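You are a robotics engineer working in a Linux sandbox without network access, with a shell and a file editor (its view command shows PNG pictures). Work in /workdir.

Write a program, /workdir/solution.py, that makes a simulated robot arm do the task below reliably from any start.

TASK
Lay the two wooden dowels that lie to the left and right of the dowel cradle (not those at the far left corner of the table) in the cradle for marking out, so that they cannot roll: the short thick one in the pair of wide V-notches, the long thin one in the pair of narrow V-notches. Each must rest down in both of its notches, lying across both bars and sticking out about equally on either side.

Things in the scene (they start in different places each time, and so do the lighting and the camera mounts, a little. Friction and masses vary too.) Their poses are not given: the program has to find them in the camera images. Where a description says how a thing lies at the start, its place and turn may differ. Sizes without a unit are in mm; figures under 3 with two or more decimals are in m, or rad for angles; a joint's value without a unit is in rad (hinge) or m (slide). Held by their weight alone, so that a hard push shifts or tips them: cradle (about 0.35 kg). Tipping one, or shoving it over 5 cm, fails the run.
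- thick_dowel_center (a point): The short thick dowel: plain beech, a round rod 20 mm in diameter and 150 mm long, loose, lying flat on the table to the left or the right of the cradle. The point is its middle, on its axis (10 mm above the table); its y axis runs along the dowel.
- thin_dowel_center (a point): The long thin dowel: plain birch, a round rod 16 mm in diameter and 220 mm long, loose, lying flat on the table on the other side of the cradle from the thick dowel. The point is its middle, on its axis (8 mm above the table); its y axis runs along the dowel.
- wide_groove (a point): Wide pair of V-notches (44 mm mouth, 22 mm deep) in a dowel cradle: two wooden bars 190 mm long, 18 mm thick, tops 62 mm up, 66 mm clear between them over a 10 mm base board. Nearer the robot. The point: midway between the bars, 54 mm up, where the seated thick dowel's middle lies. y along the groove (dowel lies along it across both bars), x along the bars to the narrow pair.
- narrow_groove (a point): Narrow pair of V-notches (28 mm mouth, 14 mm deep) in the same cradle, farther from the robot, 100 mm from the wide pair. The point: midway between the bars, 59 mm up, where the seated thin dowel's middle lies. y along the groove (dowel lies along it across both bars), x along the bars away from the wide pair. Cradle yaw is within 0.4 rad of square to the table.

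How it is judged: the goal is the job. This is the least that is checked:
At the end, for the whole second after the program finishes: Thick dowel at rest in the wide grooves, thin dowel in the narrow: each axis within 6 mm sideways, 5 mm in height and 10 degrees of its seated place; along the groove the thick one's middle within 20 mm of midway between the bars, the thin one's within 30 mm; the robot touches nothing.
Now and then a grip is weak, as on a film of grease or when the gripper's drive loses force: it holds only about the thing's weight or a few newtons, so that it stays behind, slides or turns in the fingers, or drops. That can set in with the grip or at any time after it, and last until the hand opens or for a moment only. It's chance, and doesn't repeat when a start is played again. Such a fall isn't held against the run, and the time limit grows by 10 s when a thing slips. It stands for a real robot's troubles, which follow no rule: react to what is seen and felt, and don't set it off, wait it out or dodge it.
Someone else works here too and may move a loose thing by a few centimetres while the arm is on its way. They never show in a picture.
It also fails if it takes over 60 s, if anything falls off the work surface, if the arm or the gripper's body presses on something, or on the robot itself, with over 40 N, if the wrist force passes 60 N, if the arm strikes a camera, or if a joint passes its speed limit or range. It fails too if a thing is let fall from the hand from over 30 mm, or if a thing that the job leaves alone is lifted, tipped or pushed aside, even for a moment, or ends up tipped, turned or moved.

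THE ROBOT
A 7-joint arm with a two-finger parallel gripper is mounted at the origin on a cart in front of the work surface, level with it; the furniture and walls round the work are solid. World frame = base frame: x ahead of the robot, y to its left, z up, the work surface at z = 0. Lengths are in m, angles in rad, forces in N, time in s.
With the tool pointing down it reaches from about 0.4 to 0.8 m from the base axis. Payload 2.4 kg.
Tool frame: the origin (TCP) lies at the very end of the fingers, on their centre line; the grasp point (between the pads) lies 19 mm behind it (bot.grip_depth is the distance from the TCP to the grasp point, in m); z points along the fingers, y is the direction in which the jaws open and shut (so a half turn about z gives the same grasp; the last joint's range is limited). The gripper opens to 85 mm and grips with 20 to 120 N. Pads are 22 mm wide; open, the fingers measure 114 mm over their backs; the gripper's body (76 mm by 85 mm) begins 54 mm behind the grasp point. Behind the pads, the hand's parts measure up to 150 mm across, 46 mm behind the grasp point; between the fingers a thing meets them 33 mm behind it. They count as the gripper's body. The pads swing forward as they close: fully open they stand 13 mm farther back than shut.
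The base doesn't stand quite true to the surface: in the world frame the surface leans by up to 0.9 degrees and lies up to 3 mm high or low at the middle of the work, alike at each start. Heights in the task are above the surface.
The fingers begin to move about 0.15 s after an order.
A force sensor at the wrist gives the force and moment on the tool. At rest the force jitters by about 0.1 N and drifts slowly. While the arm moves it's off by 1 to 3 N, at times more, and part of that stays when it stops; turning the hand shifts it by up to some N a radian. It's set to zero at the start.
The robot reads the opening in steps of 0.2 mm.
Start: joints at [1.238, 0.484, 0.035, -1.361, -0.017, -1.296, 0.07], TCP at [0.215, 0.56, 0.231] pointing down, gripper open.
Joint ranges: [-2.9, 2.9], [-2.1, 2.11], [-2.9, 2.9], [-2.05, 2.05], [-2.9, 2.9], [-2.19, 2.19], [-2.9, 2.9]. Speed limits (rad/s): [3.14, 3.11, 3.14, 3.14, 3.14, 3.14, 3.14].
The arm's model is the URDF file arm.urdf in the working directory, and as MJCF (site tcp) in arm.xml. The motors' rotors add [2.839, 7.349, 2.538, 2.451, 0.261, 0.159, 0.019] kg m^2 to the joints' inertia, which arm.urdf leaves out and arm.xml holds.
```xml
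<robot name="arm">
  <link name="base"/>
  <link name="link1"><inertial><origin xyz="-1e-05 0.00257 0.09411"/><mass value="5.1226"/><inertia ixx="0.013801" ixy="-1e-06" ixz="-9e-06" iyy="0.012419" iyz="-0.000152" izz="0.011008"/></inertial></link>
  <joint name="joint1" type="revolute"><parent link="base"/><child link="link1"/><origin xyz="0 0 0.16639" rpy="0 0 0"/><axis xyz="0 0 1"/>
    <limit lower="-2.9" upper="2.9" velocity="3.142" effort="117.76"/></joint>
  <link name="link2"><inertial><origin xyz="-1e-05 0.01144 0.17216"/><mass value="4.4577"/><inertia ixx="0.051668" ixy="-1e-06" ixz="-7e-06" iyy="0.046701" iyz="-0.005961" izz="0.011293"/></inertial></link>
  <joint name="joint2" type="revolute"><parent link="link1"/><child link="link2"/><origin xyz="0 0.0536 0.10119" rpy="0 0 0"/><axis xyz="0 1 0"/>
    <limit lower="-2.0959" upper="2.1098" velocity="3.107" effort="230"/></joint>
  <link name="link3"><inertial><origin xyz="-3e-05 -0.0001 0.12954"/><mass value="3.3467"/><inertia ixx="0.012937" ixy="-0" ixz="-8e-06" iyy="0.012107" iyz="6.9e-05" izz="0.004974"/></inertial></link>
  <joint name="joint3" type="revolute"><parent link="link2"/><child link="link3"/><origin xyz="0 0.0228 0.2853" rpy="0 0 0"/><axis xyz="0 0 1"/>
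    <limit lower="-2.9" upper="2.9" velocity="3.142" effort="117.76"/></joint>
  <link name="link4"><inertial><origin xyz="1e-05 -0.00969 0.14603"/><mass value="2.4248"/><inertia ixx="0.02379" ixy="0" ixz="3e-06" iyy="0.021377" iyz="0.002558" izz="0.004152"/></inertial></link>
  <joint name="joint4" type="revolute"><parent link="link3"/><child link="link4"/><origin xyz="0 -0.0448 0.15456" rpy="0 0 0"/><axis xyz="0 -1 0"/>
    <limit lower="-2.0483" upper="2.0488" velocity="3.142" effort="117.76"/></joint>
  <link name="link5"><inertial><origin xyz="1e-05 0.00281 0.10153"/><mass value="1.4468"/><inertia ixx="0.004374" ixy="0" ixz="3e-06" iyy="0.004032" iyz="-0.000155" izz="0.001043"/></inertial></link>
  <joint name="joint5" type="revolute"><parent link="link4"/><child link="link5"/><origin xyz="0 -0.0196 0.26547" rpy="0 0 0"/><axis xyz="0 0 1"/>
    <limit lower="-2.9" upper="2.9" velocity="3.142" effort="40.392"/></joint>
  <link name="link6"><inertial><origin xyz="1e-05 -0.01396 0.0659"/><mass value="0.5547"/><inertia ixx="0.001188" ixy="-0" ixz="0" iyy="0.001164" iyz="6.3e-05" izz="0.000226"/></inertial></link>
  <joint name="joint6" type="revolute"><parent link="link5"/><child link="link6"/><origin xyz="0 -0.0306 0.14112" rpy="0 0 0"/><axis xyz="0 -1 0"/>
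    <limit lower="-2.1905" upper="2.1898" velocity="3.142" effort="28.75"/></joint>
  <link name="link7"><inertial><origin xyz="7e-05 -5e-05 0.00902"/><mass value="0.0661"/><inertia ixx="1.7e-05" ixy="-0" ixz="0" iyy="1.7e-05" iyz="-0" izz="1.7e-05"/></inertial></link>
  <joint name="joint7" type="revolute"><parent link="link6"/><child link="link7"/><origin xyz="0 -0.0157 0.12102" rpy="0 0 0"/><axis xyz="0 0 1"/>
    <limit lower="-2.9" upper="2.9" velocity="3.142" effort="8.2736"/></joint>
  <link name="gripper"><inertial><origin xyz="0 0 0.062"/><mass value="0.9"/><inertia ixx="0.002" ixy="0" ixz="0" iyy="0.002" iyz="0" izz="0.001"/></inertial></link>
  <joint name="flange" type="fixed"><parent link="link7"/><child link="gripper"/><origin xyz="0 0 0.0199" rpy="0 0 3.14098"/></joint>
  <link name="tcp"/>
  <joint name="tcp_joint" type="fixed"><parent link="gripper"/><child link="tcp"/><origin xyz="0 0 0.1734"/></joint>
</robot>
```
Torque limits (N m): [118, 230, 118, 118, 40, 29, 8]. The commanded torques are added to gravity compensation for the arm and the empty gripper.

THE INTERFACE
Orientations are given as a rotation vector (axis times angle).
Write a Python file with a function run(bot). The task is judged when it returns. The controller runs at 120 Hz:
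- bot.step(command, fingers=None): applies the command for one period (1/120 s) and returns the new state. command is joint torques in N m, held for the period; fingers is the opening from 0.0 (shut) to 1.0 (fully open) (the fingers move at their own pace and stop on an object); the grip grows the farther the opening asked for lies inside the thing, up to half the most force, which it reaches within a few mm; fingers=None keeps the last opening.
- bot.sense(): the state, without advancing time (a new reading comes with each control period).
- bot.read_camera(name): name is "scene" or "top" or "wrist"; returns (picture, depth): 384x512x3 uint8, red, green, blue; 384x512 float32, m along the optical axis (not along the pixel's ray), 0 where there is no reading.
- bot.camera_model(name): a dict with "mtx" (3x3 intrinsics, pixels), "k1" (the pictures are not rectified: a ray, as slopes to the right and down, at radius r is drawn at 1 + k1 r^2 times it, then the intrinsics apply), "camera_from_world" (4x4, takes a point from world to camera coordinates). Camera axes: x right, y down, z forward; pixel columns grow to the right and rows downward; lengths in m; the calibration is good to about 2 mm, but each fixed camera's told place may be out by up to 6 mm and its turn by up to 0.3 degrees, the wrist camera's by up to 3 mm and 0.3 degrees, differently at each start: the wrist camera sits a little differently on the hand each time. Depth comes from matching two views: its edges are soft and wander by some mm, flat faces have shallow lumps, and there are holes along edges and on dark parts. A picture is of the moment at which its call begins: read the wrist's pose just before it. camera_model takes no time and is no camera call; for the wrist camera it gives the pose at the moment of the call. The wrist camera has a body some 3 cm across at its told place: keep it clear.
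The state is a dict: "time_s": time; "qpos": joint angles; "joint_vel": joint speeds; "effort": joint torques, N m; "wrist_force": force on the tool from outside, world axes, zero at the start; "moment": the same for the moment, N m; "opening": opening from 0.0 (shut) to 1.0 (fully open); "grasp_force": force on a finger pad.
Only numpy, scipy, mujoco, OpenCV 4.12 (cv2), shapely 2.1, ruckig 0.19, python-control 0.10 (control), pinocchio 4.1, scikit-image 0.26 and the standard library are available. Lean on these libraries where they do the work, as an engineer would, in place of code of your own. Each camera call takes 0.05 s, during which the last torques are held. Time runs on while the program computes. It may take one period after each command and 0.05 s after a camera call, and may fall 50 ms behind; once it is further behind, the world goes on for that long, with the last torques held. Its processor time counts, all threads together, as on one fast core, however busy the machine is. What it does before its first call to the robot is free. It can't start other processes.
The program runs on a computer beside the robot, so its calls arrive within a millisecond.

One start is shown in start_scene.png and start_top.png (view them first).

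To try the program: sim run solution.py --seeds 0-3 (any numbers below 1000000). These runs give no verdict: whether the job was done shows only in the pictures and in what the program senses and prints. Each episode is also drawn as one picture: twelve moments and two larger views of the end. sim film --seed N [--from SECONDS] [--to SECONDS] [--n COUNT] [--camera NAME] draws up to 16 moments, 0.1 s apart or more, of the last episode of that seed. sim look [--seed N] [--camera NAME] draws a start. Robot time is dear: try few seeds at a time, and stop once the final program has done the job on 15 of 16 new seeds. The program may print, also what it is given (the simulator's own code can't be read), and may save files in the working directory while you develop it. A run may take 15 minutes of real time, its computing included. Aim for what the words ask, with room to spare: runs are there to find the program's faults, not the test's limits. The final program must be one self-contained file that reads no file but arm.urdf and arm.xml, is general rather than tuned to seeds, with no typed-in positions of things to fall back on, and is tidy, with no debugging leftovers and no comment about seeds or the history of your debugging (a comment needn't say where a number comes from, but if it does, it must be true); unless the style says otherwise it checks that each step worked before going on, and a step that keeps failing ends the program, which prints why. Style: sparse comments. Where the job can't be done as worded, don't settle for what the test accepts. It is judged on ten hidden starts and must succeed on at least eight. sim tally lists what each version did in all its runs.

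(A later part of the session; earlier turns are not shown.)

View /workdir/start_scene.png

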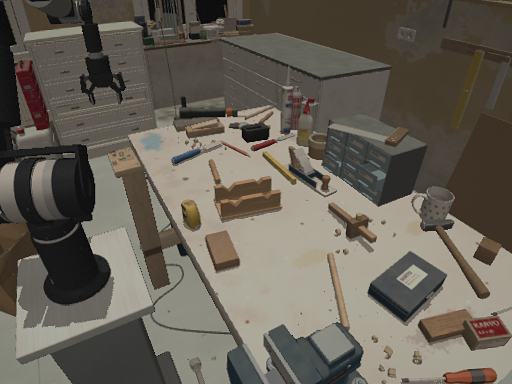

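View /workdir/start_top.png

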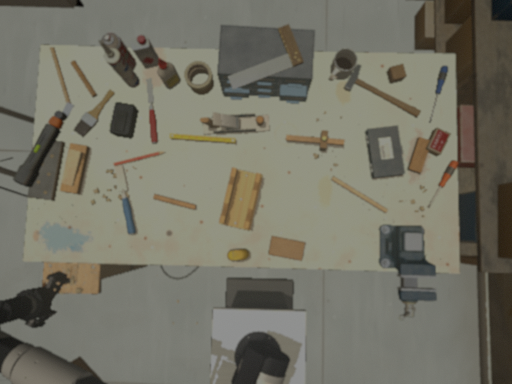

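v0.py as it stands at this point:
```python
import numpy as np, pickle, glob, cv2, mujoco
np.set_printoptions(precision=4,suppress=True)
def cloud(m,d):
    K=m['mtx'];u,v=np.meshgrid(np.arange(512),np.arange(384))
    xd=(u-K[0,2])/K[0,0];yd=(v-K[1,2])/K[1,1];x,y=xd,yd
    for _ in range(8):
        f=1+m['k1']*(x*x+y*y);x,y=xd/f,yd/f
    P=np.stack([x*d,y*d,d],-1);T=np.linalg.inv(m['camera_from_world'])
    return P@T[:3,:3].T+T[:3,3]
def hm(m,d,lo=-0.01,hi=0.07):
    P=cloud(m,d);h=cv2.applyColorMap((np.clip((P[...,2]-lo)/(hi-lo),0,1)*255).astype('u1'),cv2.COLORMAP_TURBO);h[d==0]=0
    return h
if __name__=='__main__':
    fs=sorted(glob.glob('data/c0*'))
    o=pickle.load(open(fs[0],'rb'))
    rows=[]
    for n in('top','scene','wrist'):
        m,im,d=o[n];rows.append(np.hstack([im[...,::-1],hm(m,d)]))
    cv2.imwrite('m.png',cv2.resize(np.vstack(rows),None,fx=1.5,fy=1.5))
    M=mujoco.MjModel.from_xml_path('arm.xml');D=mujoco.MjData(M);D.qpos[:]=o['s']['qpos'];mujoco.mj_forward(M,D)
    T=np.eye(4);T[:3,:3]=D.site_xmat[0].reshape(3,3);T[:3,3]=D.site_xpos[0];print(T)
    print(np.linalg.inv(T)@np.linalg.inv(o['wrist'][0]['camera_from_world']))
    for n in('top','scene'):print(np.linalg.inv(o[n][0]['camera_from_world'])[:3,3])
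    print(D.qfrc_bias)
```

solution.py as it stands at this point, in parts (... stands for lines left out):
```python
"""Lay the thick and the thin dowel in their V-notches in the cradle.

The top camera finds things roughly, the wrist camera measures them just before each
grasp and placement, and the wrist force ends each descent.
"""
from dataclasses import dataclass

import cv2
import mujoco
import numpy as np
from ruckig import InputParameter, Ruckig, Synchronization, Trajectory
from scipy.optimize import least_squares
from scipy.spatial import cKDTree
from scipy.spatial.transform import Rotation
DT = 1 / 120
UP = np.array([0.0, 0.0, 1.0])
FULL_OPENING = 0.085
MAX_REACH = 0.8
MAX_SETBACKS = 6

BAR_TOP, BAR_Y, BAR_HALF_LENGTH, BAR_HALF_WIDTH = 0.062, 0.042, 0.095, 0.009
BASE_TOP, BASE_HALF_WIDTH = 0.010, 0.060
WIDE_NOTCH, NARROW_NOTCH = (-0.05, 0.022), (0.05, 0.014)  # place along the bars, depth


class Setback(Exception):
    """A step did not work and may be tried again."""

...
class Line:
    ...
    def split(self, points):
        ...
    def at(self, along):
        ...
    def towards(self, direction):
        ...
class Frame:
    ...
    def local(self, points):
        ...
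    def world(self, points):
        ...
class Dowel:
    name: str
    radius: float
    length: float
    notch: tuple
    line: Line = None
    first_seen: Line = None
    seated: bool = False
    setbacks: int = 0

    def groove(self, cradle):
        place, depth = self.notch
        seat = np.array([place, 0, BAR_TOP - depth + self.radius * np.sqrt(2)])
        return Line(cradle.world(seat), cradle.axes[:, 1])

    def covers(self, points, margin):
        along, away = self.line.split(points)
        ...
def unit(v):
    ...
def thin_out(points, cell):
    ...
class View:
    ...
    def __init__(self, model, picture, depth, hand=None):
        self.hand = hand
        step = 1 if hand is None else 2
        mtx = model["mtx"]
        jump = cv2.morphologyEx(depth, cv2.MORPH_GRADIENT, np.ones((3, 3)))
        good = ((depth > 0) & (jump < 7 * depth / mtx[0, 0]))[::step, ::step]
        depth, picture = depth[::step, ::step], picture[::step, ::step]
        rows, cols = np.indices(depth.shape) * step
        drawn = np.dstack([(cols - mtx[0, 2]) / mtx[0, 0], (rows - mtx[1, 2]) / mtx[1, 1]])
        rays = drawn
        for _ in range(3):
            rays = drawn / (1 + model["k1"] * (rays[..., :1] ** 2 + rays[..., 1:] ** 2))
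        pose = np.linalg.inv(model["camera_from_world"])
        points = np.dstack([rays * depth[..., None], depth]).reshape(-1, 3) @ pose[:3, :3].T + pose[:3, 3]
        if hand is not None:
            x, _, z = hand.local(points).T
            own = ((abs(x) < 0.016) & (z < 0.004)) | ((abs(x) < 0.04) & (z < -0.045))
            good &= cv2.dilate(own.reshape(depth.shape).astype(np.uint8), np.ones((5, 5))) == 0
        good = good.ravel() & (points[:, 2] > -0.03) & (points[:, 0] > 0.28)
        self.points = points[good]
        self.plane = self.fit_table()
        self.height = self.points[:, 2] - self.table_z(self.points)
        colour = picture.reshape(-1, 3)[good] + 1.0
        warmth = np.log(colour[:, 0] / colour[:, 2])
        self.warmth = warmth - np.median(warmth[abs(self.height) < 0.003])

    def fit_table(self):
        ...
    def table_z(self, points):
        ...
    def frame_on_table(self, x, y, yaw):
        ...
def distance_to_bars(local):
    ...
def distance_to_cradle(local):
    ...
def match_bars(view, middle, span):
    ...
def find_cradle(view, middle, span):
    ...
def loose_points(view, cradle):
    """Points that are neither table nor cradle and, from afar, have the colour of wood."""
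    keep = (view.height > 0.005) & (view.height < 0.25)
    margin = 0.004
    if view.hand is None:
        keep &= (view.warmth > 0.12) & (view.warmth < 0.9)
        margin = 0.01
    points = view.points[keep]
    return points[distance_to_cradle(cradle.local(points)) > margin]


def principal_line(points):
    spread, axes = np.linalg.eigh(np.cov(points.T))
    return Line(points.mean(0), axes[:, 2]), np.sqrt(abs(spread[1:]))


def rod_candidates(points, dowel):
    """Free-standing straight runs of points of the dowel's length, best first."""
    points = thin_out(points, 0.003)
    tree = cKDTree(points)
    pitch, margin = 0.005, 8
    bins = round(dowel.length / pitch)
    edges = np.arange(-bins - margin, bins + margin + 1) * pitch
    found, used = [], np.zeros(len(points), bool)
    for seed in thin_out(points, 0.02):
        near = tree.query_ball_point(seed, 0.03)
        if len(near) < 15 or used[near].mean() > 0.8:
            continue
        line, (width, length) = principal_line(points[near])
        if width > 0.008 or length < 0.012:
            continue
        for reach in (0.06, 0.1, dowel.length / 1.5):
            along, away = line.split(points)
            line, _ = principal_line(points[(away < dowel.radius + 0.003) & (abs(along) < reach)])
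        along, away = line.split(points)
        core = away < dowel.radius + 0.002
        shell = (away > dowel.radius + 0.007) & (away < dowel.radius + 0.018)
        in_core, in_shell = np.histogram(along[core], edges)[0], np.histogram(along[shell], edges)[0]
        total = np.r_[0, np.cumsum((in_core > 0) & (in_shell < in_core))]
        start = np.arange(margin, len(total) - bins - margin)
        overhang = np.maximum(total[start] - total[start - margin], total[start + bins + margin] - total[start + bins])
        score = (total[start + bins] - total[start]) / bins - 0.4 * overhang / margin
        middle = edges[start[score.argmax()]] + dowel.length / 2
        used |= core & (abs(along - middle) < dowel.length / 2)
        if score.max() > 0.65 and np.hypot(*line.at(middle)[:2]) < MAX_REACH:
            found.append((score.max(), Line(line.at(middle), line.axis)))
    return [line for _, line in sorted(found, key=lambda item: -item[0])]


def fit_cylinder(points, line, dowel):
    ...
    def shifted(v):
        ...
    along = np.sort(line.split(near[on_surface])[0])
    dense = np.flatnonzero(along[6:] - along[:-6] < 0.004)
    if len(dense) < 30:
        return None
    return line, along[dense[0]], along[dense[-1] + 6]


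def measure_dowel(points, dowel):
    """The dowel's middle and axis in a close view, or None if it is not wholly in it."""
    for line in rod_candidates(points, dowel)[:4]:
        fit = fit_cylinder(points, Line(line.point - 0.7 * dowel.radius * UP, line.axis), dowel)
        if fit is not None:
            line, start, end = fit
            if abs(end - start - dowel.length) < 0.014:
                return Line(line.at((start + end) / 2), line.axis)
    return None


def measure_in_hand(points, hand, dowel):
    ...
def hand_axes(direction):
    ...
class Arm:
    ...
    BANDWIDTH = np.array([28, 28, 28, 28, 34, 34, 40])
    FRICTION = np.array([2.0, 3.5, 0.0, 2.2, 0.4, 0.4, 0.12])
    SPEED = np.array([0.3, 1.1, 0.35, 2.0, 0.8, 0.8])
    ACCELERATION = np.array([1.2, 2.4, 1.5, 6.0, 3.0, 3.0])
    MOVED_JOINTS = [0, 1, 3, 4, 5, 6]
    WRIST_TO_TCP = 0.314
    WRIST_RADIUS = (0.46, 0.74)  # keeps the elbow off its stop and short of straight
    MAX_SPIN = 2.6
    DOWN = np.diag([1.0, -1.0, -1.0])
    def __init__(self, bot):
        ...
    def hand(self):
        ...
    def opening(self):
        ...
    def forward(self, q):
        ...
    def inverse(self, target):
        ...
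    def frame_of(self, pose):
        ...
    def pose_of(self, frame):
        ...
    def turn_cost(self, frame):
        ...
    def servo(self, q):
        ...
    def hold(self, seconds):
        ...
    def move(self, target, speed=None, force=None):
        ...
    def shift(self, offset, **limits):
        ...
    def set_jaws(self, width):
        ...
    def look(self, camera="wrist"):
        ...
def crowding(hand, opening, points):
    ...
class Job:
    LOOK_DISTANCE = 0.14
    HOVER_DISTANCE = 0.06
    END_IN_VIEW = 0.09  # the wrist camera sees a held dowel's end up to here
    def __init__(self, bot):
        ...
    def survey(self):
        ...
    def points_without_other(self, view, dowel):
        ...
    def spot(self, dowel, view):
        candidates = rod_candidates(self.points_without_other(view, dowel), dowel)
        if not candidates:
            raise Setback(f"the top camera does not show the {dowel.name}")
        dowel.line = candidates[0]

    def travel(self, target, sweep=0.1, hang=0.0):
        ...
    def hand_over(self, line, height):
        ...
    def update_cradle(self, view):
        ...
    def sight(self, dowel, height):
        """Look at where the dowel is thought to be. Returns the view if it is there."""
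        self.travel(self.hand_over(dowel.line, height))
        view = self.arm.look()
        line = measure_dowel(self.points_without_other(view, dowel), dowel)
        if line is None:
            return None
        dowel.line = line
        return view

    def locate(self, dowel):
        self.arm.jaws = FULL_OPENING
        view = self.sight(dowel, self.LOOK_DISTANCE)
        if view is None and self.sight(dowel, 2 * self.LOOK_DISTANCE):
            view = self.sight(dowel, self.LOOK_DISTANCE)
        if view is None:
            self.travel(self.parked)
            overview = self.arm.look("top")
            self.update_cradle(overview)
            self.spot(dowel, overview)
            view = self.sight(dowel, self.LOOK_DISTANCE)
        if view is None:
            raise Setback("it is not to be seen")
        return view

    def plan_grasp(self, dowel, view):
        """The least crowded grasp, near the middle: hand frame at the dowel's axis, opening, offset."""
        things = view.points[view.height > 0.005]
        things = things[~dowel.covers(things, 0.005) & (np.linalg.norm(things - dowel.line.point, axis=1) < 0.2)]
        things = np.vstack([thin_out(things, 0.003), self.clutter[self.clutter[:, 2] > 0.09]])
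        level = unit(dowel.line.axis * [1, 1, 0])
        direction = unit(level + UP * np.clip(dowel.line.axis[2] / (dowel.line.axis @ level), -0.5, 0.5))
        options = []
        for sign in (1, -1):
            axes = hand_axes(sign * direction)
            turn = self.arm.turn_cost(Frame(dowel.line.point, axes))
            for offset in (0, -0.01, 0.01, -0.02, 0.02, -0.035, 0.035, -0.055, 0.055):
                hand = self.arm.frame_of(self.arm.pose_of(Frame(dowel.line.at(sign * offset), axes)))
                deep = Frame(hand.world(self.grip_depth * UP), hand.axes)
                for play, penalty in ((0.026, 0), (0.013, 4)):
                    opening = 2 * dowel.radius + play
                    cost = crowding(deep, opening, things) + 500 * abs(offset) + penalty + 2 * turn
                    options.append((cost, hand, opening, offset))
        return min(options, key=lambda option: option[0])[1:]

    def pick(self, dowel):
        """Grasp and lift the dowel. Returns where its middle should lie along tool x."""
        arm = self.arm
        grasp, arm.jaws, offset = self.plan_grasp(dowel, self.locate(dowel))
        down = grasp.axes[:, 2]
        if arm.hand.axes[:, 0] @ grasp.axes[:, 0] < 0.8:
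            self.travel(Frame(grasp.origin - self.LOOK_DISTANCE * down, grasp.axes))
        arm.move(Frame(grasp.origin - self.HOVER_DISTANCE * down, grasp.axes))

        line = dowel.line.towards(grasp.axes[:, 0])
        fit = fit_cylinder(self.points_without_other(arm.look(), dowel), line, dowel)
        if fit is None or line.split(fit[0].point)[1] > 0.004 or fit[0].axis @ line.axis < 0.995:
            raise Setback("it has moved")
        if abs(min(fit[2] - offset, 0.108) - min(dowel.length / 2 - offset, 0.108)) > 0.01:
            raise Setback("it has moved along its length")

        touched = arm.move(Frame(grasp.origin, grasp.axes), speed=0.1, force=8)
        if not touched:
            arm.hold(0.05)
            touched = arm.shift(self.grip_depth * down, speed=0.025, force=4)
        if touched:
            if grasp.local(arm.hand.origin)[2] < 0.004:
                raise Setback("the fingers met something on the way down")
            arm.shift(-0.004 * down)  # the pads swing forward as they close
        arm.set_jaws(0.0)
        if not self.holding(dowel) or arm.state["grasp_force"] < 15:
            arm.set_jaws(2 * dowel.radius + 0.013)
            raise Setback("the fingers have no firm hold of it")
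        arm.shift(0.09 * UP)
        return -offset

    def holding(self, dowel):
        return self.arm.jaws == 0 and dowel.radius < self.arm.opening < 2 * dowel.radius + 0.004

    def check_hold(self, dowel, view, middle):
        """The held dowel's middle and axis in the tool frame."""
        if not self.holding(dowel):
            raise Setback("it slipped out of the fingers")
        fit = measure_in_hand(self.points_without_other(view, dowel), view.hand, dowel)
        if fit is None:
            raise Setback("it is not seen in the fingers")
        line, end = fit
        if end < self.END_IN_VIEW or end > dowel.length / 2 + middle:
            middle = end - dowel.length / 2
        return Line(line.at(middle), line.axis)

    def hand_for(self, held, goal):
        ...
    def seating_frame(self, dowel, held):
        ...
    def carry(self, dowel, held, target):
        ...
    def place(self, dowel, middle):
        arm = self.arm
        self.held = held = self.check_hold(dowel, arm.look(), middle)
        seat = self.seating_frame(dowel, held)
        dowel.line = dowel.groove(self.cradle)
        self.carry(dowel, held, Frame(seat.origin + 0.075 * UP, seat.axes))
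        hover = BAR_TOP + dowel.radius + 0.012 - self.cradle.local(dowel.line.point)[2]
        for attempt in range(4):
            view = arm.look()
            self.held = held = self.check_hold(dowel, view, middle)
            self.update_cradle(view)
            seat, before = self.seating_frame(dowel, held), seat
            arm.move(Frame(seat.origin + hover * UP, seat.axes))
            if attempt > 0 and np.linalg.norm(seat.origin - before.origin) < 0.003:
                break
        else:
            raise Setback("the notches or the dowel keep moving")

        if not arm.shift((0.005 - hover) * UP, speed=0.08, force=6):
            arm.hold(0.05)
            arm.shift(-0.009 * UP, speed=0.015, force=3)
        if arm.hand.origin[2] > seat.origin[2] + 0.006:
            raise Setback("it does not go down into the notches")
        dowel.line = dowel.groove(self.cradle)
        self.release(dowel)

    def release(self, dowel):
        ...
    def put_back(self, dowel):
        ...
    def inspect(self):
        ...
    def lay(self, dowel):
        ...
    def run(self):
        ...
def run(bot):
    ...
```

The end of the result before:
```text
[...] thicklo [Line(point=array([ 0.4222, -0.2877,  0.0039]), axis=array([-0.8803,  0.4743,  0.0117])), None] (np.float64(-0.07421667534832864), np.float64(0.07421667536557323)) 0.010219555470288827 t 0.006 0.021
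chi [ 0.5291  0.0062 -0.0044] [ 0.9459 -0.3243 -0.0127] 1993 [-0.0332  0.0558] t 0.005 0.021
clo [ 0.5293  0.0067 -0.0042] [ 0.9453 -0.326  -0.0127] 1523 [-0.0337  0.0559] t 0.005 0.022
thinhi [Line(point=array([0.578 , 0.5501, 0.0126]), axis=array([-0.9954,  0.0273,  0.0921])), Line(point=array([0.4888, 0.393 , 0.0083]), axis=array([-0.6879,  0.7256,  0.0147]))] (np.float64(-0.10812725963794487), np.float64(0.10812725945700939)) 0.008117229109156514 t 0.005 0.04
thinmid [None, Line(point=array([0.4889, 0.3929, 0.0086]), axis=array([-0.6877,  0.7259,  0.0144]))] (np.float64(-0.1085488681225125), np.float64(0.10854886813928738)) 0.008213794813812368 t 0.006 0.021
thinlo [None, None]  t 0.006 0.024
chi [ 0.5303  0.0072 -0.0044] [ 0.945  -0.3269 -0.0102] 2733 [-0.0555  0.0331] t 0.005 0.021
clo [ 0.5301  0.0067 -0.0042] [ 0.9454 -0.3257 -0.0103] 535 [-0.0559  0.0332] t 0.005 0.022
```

```bash
cd /workdir; python3 - <<'E'
s=open('solution.py').read()
s=s.replace("BASE_HALF_WIDTH = 0.010, 0.060","BASE_HALF_WIDTH = 0.010, 0.056")
s=s.replace("keep &= (view.warmth > 0.12) & (view.warmth < 0.9)","keep &= view.warmth > 0.12")
open('solution.py','w').write(s)
s=s.replace("return [line for _, line in sorted(found, key=lambda item: -item[0])]","return sorted(found, key=lambda item: -item[0])").replace("        self.warmth =","        g=np.log(colour[:,0]/colour[:,1]);self.rg=g-np.median(g[abs(self.height)<.003])\n        self.warmth =")
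open('tmp_s.py','w').write(s)
E
cat > off2.py <<'E'
import pickle,glob,time,numpy as np
from tmp_s import *
np.set_printoptions(precision=3,suppress=True)
D=[Dowel("thick", 0.010, 0.150, WIDE_NOTCH), Dowel("thin", 0.008, 0.220, NARROW_NOTCH)]
def show(v,c):
    p=loose_points(v,c)
    for d in D:
        for sc,l in rod_candidates(p,d)[:4]:
            d.line=l;k=d.covers(v.points,-.002)&(v.height>.005)
            print('  ',d.name,round(sc,2),l.point,'w',np.percentile(v.warmth[k],[10,50,90]),'rg',np.median(v.rg[k]).round(2),'h',np.percentile(v.height[k],[10,50,90]))
for f in sorted(glob.glob('data/c0*')):
    o=pickle.load(open(f,'rb'));v=View(*o['top']);c=find_cradle(v,(.58,0),.28);print(f);show(v,c)
V,log=pickle.load(open(sorted(glob.glob('data/c1*'))[-1],'rb'))
for tag,n,m,im,d,T,s in V[1:]:
    print(tag);show(View(m,im,d,Frame(*T)),c)
E
python3 off2.py
```

```text
data/c0_1799225353704743962.pkl
   thick 0.95 [ 0.597 -0.299  0.019] w [0.375 0.53  0.559] rg 0.21 h [0.013 0.017 0.022]
   thick 0.77 [ 0.778 -0.156  0.035] w [0.403 0.45  0.488] rg 0.18 h [0.022 0.031 0.039]
   thick 0.73 [ 0.32  -0.093  0.035] w [0.391 0.411 0.425] rg 0.17 h [0.025 0.03  0.034]
   thick 0.73 [ 0.32  -0.093  0.036] w [0.391 0.411 0.425] rg 0.17 h [0.025 0.03  0.034]
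   thin 0.95 [0.515 0.17  0.02 ] w [0.245 0.322 0.339] rg 0.12 h [0.011 0.014 0.018]
   thin 0.9 [0.704 0.282 0.024] w [0.759 1.261 1.53 ] rg 0.14 h [0.016 0.019 0.023]
   thin 0.9 [0.705 0.28  0.024] w [0.866 1.266 1.534] rg 0.14 h [0.016 0.019 0.023]
   thin 0.9 [0.705 0.28  0.024] w [0.865 1.263 1.531] rg 0.14 h [0.016 0.019 0.023]
data/c0_1799225353750325945.pkl
   thick 0.95 [ 0.47  -0.183  0.017] w [0.325 0.542 0.572] rg 0.21 h [0.011 0.015 0.02 ]
   thick 0.77 [0.655 0.458 0.017] w [0.156 0.518 0.743] rg 0.41 h [0.006 0.008 0.012]
   thick 0.73 [0.655 0.458 0.017] w [0.165 0.547 0.743] rg 0.42 h [0.006 0.008 0.012]
   thin 1.0 [0.449 0.405 0.023] w [0.285 0.35  0.387] rg 0.13 h [0.011 0.014 0.017]
   thin 0.9 [0.725 0.211 0.021] w [0.641 1.23  1.585] rg 0.12 h [0.014 0.017 0.02 ]
   thin 0.9 [0.726 0.211 0.021] w [0.816 1.254 1.585] rg 0.12 h [0.014 0.017 0.02 ]
   thin 0.9 [0.726 0.212 0.021] w [0.612 1.237 1.584] rg 0.12 h [0.014 0.017 0.02 ]
data/c0_1799225353828327911.pkl
   thick 0.95 [ 0.429 -0.312  0.01 ] w [0.408 0.565 0.605] rg 0.22 h [0.014 0.017 0.022]
   thick 0.8 [ 0.558 -0.431  0.013] w [0.553 0.59  0.636] rg 0.23 h [0.018 0.023 0.027]
   thick 0.73 [ 0.318 -0.079  0.027] w [0.415 0.439 0.464] rg 0.18 h [0.027 0.031 0.033]
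   thick 0.7 [ 0.56  -0.451  0.013] w [0.537 0.586 0.627] rg 0.22 h [0.018 0.022 0.025]
   thin 0.95 [0.574 0.346 0.013] w [0.296 0.343 0.361] rg 0.13 h [0.009 0.013 0.017]
   thin 0.82 [ 0.747 -0.207  0.026] w [0.452 0.484 0.515] rg 0.19 h [0.025 0.032 0.041]
   thin 0.8 [ 0.747 -0.208  0.027] w [0.446 0.484 0.515] rg 0.19 h [0.024 0.031 0.042]
   thin 0.73 [ 0.457 -0.32   0.011] w [0.515 0.578 0.611] rg 0.23 h [0.015 0.018 0.021]
data/c0_1799225354065933211.pkl
   thick 0.95 [ 0.421 -0.286  0.012] w [0.509 0.681 0.74 ] rg 0.24 h [0.011 0.016 0.02 ]
   thick 0.92 [0.793 0.105 0.042] w [0.085 0.184 0.231] rg 0.07 h [0.014 0.049 0.078]
   thick 0.77 [ 0.555 -0.458  0.015] w [0.741 0.777 0.81 ] rg 0.3 h [0.017 0.021 0.025]
   thick 0.77 [0.759 0.099 0.023] w [0.094 0.178 0.233] rg 0.06 h [0.019 0.024 0.03 ]
   thin 0.95 [0.486 0.39  0.017] w [0.337 0.402 0.474] rg 0.07 h [0.01  0.014 0.017]
   thin 0.9 [0.664 0.302 0.019] w [0.799 1.235 1.428] rg 0.03 h [0.015 0.019 0.022]
   thin 0.9 [0.663 0.305 0.019] w [0.891 1.254 1.432] rg 0.03 h [0.015 0.019 0.022]
   thin 0.9 [0.662 0.304 0.019] w [0.89  1.259 1.432] rg 0.03 h [0.015 0.019 0.022]
thickhi
   thick 1.0 [ 0.422 -0.288  0.012] w [0.587 0.63  0.668] rg 0.29 h [0.017 0.019 0.021]
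   thick 0.8 [ 0.446 -0.478  0.005] w [-0.226 -0.172 -0.048] rg -0.07 h [0.013 0.016 0.019]
   thin 0.68 [ 0.453 -0.304  0.012] w [0.588 0.632 0.67 ] rg 0.29 h [0.018 0.02  0.021]
thickmid
   thick 1.0 [ 0.422 -0.287  0.012] w [0.558 0.602 0.638] rg 0.3 h [0.017 0.019 0.021]
   thick 0.9 [ 0.376 -0.416  0.009] w [-0.281 -0.208 -0.084] rg -0.08 h [0.014 0.016 0.018]
   thin 0.68 [ 0.452 -0.304  0.012] w [0.56  0.603 0.64 ] rg 0.3 h [0.018 0.02  0.021]
thicklo
   thick 1.0 [ 0.422 -0.288  0.012] w [0.578 0.625 0.659] rg 0.3 h [0.017 0.019 0.021]
   thick 0.97 [ 0.386 -0.416  0.008] w [-0.287 -0.212 -0.097] rg -0.09 h [0.014 0.015 0.018]
   thick 0.97 [ 0.385 -0.413  0.007] w [-0.269 -0.203 -0.083] rg -0.08 h [0.013 0.015 0.018]
   thin 0.68 [ 0.453 -0.305  0.012] w [0.574 0.624 0.663] rg 0.3 h [0.019 0.02  0.021]
chi
   thick 0.77 [0.522 0.047 0.057] w [0.657 0.731 0.784] rg 0.28 h [0.058 0.062 0.063]
   thick 0.67 [0.774 0.006 0.001] w [-0.169  0.085  0.184] rg -0.01 h [0.007 0.009 0.02 ]
   thick 0.67 [0.774 0.006 0.001] w [-0.188  0.08   0.162] rg -0.01 h [0.007 0.009 0.028]
clo
   thick 0.67 [0.544 0.039 0.058] w [0.637 0.708 0.761] rg 0.27 h [0.049 0.062 0.063]
thinhi
   thick 0.9 [0.583 0.547 0.019] w [-0.57  -0.024  0.038] rg -0.0 h [0.014 0.017 0.024]
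   thin 1.0 [0.489 0.393 0.015] w [0.307 0.441 0.508] rg 0.16 h [0.014 0.015 0.017]
thinmid
   thin 0.95 [0.491 0.39  0.015] w [0.262 0.408 0.465] rg 0.18 h [0.014 0.016 0.017]
thinlo
   thick 0.75 [0.499 0.382 0.015] w [0.255 0.392 0.428] rg 0.21 h [0.014 0.015 0.017]
   thick 0.75 [0.499 0.382 0.015] w [0.254 0.392 0.428] rg 0.21 h [0.013 0.015 0.017]
   thick 0.75 [0.498 0.382 0.015] w [0.255 0.392 0.428] rg 0.21 h [0.014 0.015 0.017]
   thick 0.75 [0.498 0.383 0.015] w [0.256 0.392 0.428] rg 0.21 h [0.014 0.015 0.017]
   thin 0.91 [0.503 0.377 0.015] w [0.227 0.382 0.425] rg 0.2 h [0.014 0.016 0.017]
chi
   thick 0.88 [ 0.496 -0.034  0.054] w [0.532 0.717 0.772] rg 0.3 h [0.057 0.062 0.063]
   thick 0.77 [ 0.517 -0.041  0.055] w [0.536 0.717 0.767] rg 0.3 h [0.049 0.062 0.063]
   thick 0.75 [0.536 0.04  0.046] w [0.641 0.704 0.748] rg 0.29 h [0.04  0.053 0.061]
   thick 0.73 [ 0.499 -0.04   0.005] w [0.516 0.647 0.68 ] rg 0.22 h [0.008 0.011 0.012]
   thin 0.73 [0.555 0.033 0.052] w [0.626 0.716 0.781] rg 0.3 h [0.051 0.057 0.062]
   thin 0.66 [ 0.524 -0.048  0.005] w [0.508 0.648 0.697] rg 0.22 h [0.008 0.011 0.012]
   thin 0.66 [ 0.527 -0.044  0.055] w [0.53  0.646 0.777] rg 0.19 h [0.059 0.062 0.063]
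clo
   thick 0.8 [ 0.505 -0.043  0.005] w [0.504 0.634 0.662] rg 0.22 h [0.009 0.01  0.011]
   thick 0.77 [ 0.517 -0.042  0.054] w [0.542 0.737 0.773] rg 0.31 h [0.053 0.062 0.063]
   thick 0.77 [ 0.514 -0.04   0.054] w [0.543 0.737 0.774] rg 0.31 h [0.055 0.062 0.063]
   thick 0.75 [ 0.511 -0.045  0.005] w [0.503 0.634 0.664] rg 0.22 h [0.009 0.01  0.011]
   thin 0.84 [ 0.522 -0.048  0.005] w [0.505 0.636 0.667] rg 0.22 h [0.009 0.01  0.011]
   thin 0.77 [ 0.528 -0.046  0.055] w [0.541 0.731 0.774] rg 0.3 h [0.058 0.062 0.063]
   thin 0.7 [0.559 0.031 0.025] w [0.655 0.731 0.795] rg 0.29 h [0.024 0.03  0.036]
   thin 0.68 [ 0.551 -0.054  0.059] w [0.569 0.743 0.771] rg 0.31 h [0.052 0.062 0.063]
```

```bash
cd /workdir; python3 - <<'E'
s=open('solution.py').read()
def rep(a,b):
    global s
    assert s.count(a)==1,(a,s.count(a)); s=s.replace(a,b)
rep('''def rod_candidates(points, dowel):
    """Free-standing straight runs of points of the dowel's length, best first."""''','''def wooden(view, line, dowel):
    along, away = line.split(view.points)
    warmth = view.warmth[(away < dowel.radius - 0.002) & (abs(along) < dowel.length / 2) & (view.height > 0.005)]
    return len(warmth) > 20 and 0.1 < np.median(warmth) < 0.95


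def rod_candidates(view, points, dowel):
    """Free-standing straight wooden runs of points of the dowel's length, each with a score up to 1."""''')
rep('''        if score.max() > 0.65 and np.hypot(*line.at(middle)[:2]) < MAX_REACH:
            found.append((score.max(), Line(line.at(middle), line.axis)))
    return [line for _, line in sorted(found, key=lambda item: -item[0])]''','''        line = Line(line.at(middle), line.axis)
        if score.max() > 0.6 and np.hypot(*line.point[:2]) < MAX_REACH and wooden(view, line, dowel):
            found.append((score.max(), line))
    return found''')
rep('''def measure_dowel(points, dowel):''','''def measure_dowel(view, points, dowel):''')
rep('''    for line in rod_candidates(points, dowel)[:4]:
''','''    candidates = rod_candidates(view, points, dowel)
    candidates.sort(key=lambda item: np.linalg.norm(item[1].point - dowel.line.point) - item[0])
    for _, line in candidates[:5]:
''')
rep('''            if abs(end - start - dowel.length) < 0.014:
                return Line(line.at((start + end) / 2), line.axis)''','''            middle = line.at((start + end) / 2)
            if abs(end - start - dowel.length) < 0.014 and middle[2] - view.table_z(middle) > dowel.radius - 0.002:
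                return Line(middle, line.axis)''')
rep('''        candidates = rod_candidates(self.points_without_other(view, dowel), dowel)
        if not candidates:
            raise Setback(f"the top camera does not show the {dowel.name}")
        dowel.line = candidates[0]
''','''        def merit(candidate):
            score, line = candidate
            off_table = abs(line.point[2] - view.table_z(line.point) - 1.6 * dowel.radius)
            misses = sum(np.linalg.norm(line.point - miss) < 0.05 for miss in dowel.misses)
            return score - np.clip(20 * (off_table - 0.003), 0, 0.15) - 0.2 * misses

        candidates = rod_candidates(view, self.points_without_other(view, dowel), dowel)
        if not candidates:
            raise Setback(f"the top camera does not show the {dowel.name}")
        dowel.line = max(candidates, key=merit)[1]
''')
rep("measure_dowel(self.points_without_other(view, dowel), dowel)","measure_dowel(view, self.points_without_other(view, dowel), dowel)")
rep('''        if view is None:
            raise Setback("it is not to be seen")''','''        if view is None:
            dowel.misses.append(dowel.line.point)
            raise Setback("it is not to be seen")''')
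rep("    setbacks: int = 0\n","    setbacks: int = 0\n    misses: list = field(default_factory=list)\n")
rep("import dataclass","import dataclass, field")
open('solution.py','w').write(s)
E
cat > hooks.py <<'E'


# ---- dev hooks
import pickle, time
np.set_printoptions(precision=4, suppress=True, linewidth=200)
_REC=[];_LOG=[]
_run=run
def _fmt(r):
    if isinstance(r,Line): return f"L{r.point*1e3} {r.axis}"
    if isinstance(r,Frame): return f"F{r.origin*1e3} {r.axes[:,0]}"
    if isinstance(r,tuple): return ' '.join(_fmt(x) for x in r)
    return str(r) if not isinstance(r,View) else 'view'
_A=[None]
def _trace(owner,name,extra=None):
    f=owner[name] if isinstance(owner,dict) else getattr(owner,name)
    def g(*a,**k):
        r=f(*a,**k); print(f"{_A[0].state['time_s']:.2f} {name}: {_fmt(r)}", extra(*a) if extra else ''); return r
    if isinstance(owner,dict): owner[name]=g
    else: setattr(owner,name,g)
VERBOSE=True
if VERBOSE:
    for n in('find_cradle','measure_dowel'): _trace(globals(),n)
    for n in('check_hold','plan_grasp'): _trace(Job,n)
    _trace(Arm,'set_jaws',lambda a,w:(round(a.opening*1e3,1),round(a.state['grasp_force'],1)))
    _mv=Arm.move
    def _move(s,t,speed=None,force=None):
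        r=_mv(s,t,speed,force)
        if force and (r or speed<.05): print(f"{s.state['time_s']:.2f} guarded {r} z={s.hand.origin[2]*1e3:.1f} left={(s.hand.origin-t.origin)*1e3}")
        return r
    Arm.move=_move
_ins=Job.inspect
def _inspect(s):
    _ins(s)
    for d in s.dowels:
        g=d.groove(s.cradle);e=s.cradle.local(d.line.point)-s.cradle.local(g.point)
        if d.seated or np.linalg.norm(e)<.08: print(f"{s.arm.state['time_s']:.2f} inspect {d.name} {d.seated} err mm {np.round(e*1e3,1)} ang {np.degrees(np.arccos(min(1,abs(g.axis@d.line.axis)))):.1f}")
Job.inspect=_inspect
_sv=Arm.servo
def _servo(s,q):
    _A[0]=s;st=s.state;_LOG.append(np.r_[st['time_s'],s.q,st['qpos'],st['wrist_force'],st['opening'],st['grasp_force']]);_sv(s,q)
Arm.servo=_servo
_vi=View.__init__
def _vinit(s,m,p,d,h=None):
    _REC.append((_A[0].state['time_s'],m,p,d,None if h is None else (h.origin,h.axes)));_vi(s,m,p,d,h)
View.__init__=_vinit
def run(bot):
    try: _run(bot)
    finally:
        L=np.array(_LOG);f='data/r_%d.pkl'%(time.time_ns()//1000000%10**8)
        print(f,'maxerr',abs(L[:,1:8]-L[:,8:15]).max(0),'q4min',L[:,11].min().round(3),'q7',abs(L[:,14]).max().round(2),'gap',np.diff(L[:,0]).max().round(2))
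        pickle.dump((_REC,L),open(f,'wb'))
E
cat solution.py hooks.py > dev.py; sim run dev.py --seeds 4
```

```text
seed 4: ran (21.85 s, 0.49 s of it while the program computed)
  peaks (forces smoothed over 0.04 s; joint_speed as a share of its limit): {'wrist_N': 10.47, 'joint_speed': 0.62}
  printed:
    0.15 find_cradle: F[525.6077  15.9648  -0.5739] [ 0.9435 -0.331  -0.0121] 
    2.03 measure_dowel: L[489.1576 392.7881   8.5412] [-0.6884  0.7251  0.0152] 
    2.03 plan_grasp: F[489.1576 392.7881   8.5412] [ 0.6884 -0.7251 -0.0152] 0.041999999999999996 0 
    4.03 guarded True z=3.0 left=[ 0.2149 -0.0752 13.1881]
    4.68 set_jaws: None (13.3, 58.7)
    5.43 check_hold: L[-0.0008 -0.0375 -2.0101] [ 1.     -0.0054 -0.0008] 
    6.82 check_hold: L[-0.0011 -0.18   -2.0693] [ 1.     -0.0021 -0.0002] 
    6.82 find_cradle: F[530.2501   6.79    -4.2455] [ 0.9454 -0.3259 -0.0103] 
    7.52 check_hold: L[-0.001  -0.221  -2.0668] [ 1.     -0.001  -0.0003] 
    7.52 find_cradle: F[530.0413   6.6645  -4.1029] [ 0.9456 -0.3251 -0.01  ] 
    8.47 guarded True z=53.1 left=[0.1054 0.0319 4.4379]
    8.87 set_jaws: None (36.0, 0.0)
    10.16 find_cradle: F[530.3994   7.1811  -4.4393] [ 0.9445 -0.3285 -0.0102] 
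    10.16 inspect thin dowel True err mm [-0.1  0.2  0.5] ang 0.4
    11.80 measure_dowel: L[ 422.0632 -287.5988    3.6089] [-0.8817  0.4717  0.0117] 
    11.80 plan_grasp: F[ 422.0632 -287.5988    3.6089] [ 0.8817 -0.4717 -0.0117] 0.046 0 
    13.88 guarded True z=-4.4 left=[ 0.1694 -0.1028 10.7304]
    14.53 set_jaws: None (17.7, 58.7)
    15.28 check_hold: L[-1.5012 -0.3235 -4.2578] [ 1.     -0.0019  0.0018] 
    16.88 check_hold: L[-0.8748 -0.3575 -4.271 ] [ 1.     -0.0027  0.0013] 
    16.88 find_cradle: F[529.6507   6.6028  -4.2216] [ 0.946  -0.324  -0.0126] 
    17.54 check_hold: L[-1.4837 -0.3599 -4.3046] [ 1.     -0.0027  0.0008] 
    17.54 find_cradle: F[529.7067   6.5803  -4.1182] [ 0.9462 -0.3235 -0.0125] 
    18.60 guarded True z=46.7 left=[-0.2359 -0.0003  4.3567]
    18.99 set_jaws: None (39.9, 0.0)
    20.30 find_cradle: F[529.0304   6.0583  -4.4609] [ 0.9459 -0.3242 -0.0125] 
    20.30 inspect thin dowel True err mm [0.1 1.3 0.4] ang 0.1
    20.30 inspect thick dowel True err mm [0.1 2.8 0.5] ang 0.3
    Both dowels lie in their notches.
    data/r_25881259.pkl maxerr [0.0008 0.0007 0.0001 0.0012 0.0027 0.0021 0.0036] q4min -1.913 q7 1.99 gap 0.55
seed 4 drawn, picture: /workdir/pics/film_6_4.png
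1 run
```

View /workdir/pics/film_6_4.png

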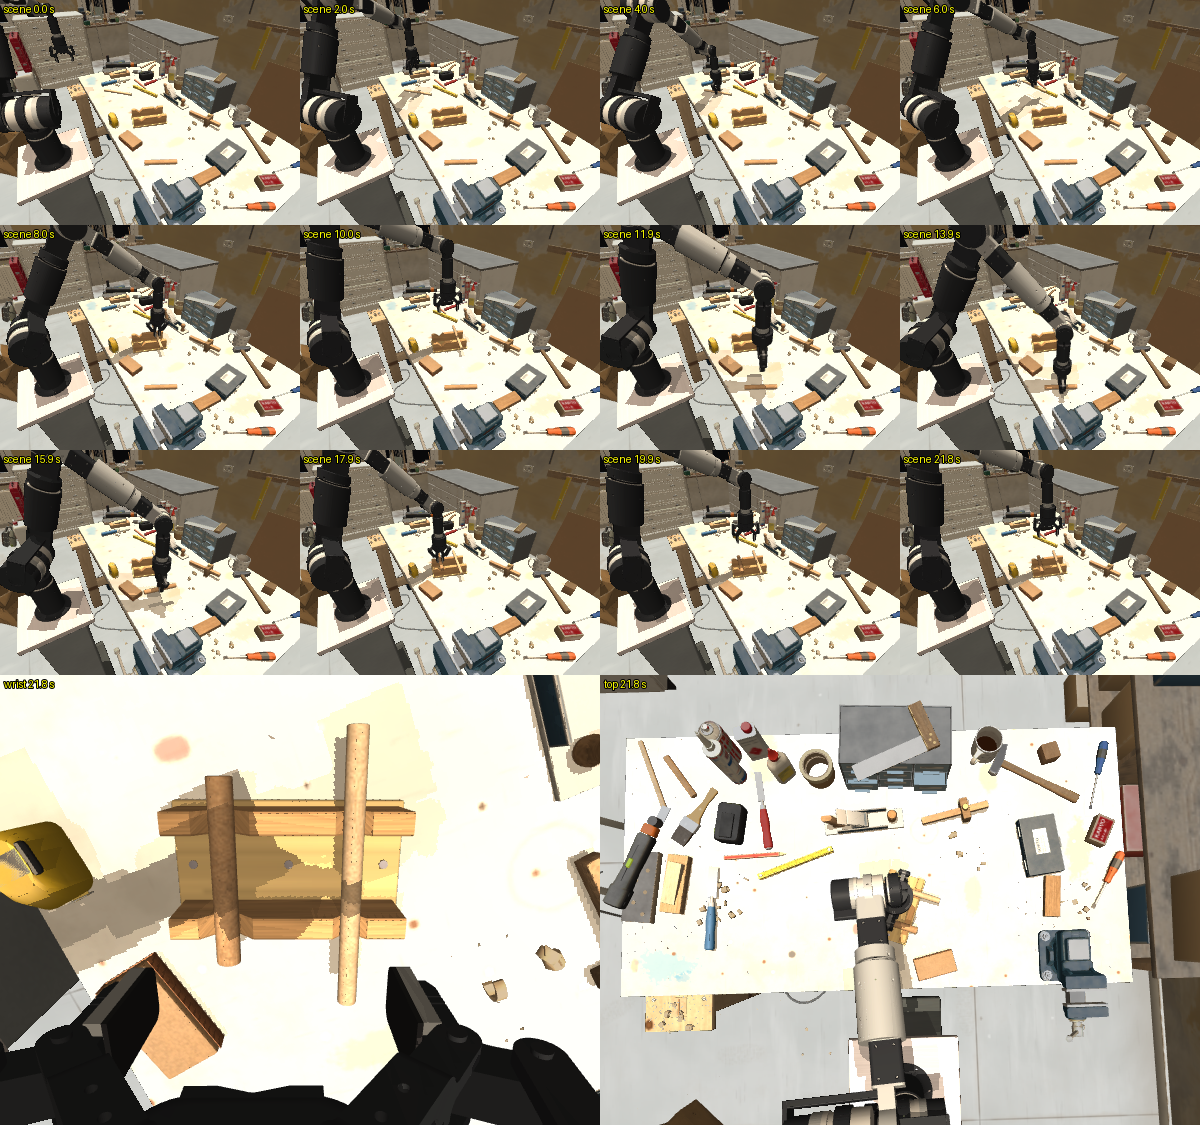

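```bash
cd /workdir; cat > v4.py <<'E'
from v0 import *
R,L=pickle.load(open(sorted(glob.glob('data/r_*'))[-1],'rb'))
pics=[];ims=[]
for t,m,im,d,h in R[1:4]:
    Q=(cloud(m,d)[d>0]-h[0])@h[1];Q=Q[(Q[:,2]<.02)&(abs(Q[:,0])<.03)]
    img=np.full((500,800,3),255,'u1')
    img[np.clip(Q[:,2]*7000+380,0,499).astype(int),np.clip(Q[:,1]*7000+400,0,799).astype(int)]=0
    for z in range(-50,11,10): img[380+7*z,::3]=(0,0,255)
    pics.append(np.hstack([img,cv2.resize(im[150:384,100:400,::-1],(640,500))]))
cv2.imwrite('m.png',np.vstack(pics))
k=(L[:,0]>3.85)&(L[:,0]<4.75);print(L[k][::2][:,[0,15,16,17,18,19]])
E
python3 v4.py
```

View /workdir/m.png

```text
[[ 3.8583  2.8914  6.5164 -0.0063  0.4944  0.    ]
 [ 3.875   2.7072  7.0608 -0.2561  0.4944  0.    ]
 [ 3.8917  2.7314  6.6316 -0.1998  0.4944  0.    ]
 [ 3.9083  2.7034  6.5036 -0.4436  0.4944  0.    ]
 [ 3.925   2.8573  6.6313 -0.1858  0.4944  0.    ]
 [ 3.9417  2.8185  6.5282 -0.1364  0.4944  0.    ]
 [ 3.9583  2.7327  6.3209 -0.3024  0.4944  0.    ]
 [ 3.975   2.7746  6.2336  0.0521  0.4944  0.    ]
 [ 3.9917  2.7573  6.244  -0.1629  0.4944  0.    ]
 [ 4.0083  2.0659  6.1874  4.1585  0.4944  2.7925]
 [ 4.025  -0.9015  5.1719 16.3498  0.4944  7.9859]
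 [ 4.0417  0.8873  5.617  13.7654  0.4944  6.8503]
 [ 4.0583  1.212   6.352   9.2694  0.4944  4.737 ]
 [ 4.075   2.5756  6.8463  1.8731  0.4944  1.1667]
 [ 4.0917  2.7437  6.4065 -1.5398  0.4944  0.    ]
 [ 4.1083  2.8321  6.3784 -0.9602  0.4944  0.    ]
 [ 4.125   3.3965  6.6019 -0.202   0.4944  0.    ]
 [ 4.1417  2.8453  6.3611 -0.1566  0.4944  0.    ]
 [ 4.1583  2.487   6.088   0.1696  0.4944  0.    ]
 [ 4.175   2.8137  5.9242  0.7785  0.4944  0.    ]
 [ 4.1917  2.8275  5.8395  0.5309  0.4944  0.    ]
 [ 4.2083  3.0761  6.5908  0.2766  0.4944  0.    ]
 [ 4.225   3.1252  6.6037 -0.1518  0.4944  0.    ]
 [ 4.2417  2.7015  6.2238 -0.4458  0.4944  0.    ]
 [ 4.2583  3.0207  6.6426 -0.032   0.4944  0.    ]
 [ 4.275   3.1206  6.6041  0.0929  0.4944  0.    ]
 [ 4.2917  2.9378  6.3684 -0.4862  0.4944  0.    ]
 [ 4.3083  2.6635  6.4309 -0.0984  0.4944  0.    ]
 [ 4.325   3.0101  6.4836  0.0761  0.4944  0.    ]
 [ 4.3417  3.0387  6.5626 -0.1252  0.4944  0.    ]
 [ 4.3583  2.8761  6.5103 -0.0757  0.4944  0.    ]
 [ 4.375   2.9299  6.6262  0.0525  0.4944  0.    ]
 [ 4.3917  2.9004  6.583  -0.168   0.487   0.    ]
 [ 4.4083  2.9401  6.475  -0.069   0.465   0.    ]
 [ 4.425   3.0519  6.4899 -0.0163  0.4381  0.    ]
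 [ 4.4417  3.0311  6.5533 -0.1229  0.4111  0.    ]
 [ 4.4583  2.9484  6.5244 -0.3269  0.3818  0.    ]
 [ 4.475   2.821   6.5978 -0.1013  0.3524  0.    ]
 [ 4.4917  3.0153  6.7961 -0.213   0.323   0.    ]
 [ 4.5083  3.13    6.6065 -0.2406  0.2937  0.    ]
 [ 4.525   3.0375  6.6901 -0.0122  0.2643  0.    ]
 [ 4.5417  2.8588  6.6238 -0.1966  0.2349  0.    ]
 [ 4.5583  2.9551  6.7367 -0.2344  0.208   0.    ]
 [ 4.575   3.1737  7.4465  3.8533  0.1787 10.0877]
 [ 4.5917  2.4     6.3444  3.6359  0.1591 61.4524]
 [ 4.6083  2.9338  6.7316  3.3647  0.1591 59.0181]
 [ 4.625   2.9135  6.7928  0.0808  0.1591 58.5567]
 [ 4.6417  2.5009  6.3892  1.5415  0.1566 58.7112]
 [ 4.6583  3.0455  6.4415  1.0447  0.1566 58.6356]
 [ 4.675   2.6016  6.4754  1.4392  0.1566 58.6829]
 [ 4.6917  2.8013  6.5656  1.1972  0.1566 58.6595]
 [ 4.7083  3.3652  6.8105  0.1384  0.1566 58.5295]
 [ 4.725   3.0963  6.5608 -1.353   0.1566 58.55  ]
 [ 4.7417  3.127   6.5014 -1.4175  0.1566 58.5492]]
```

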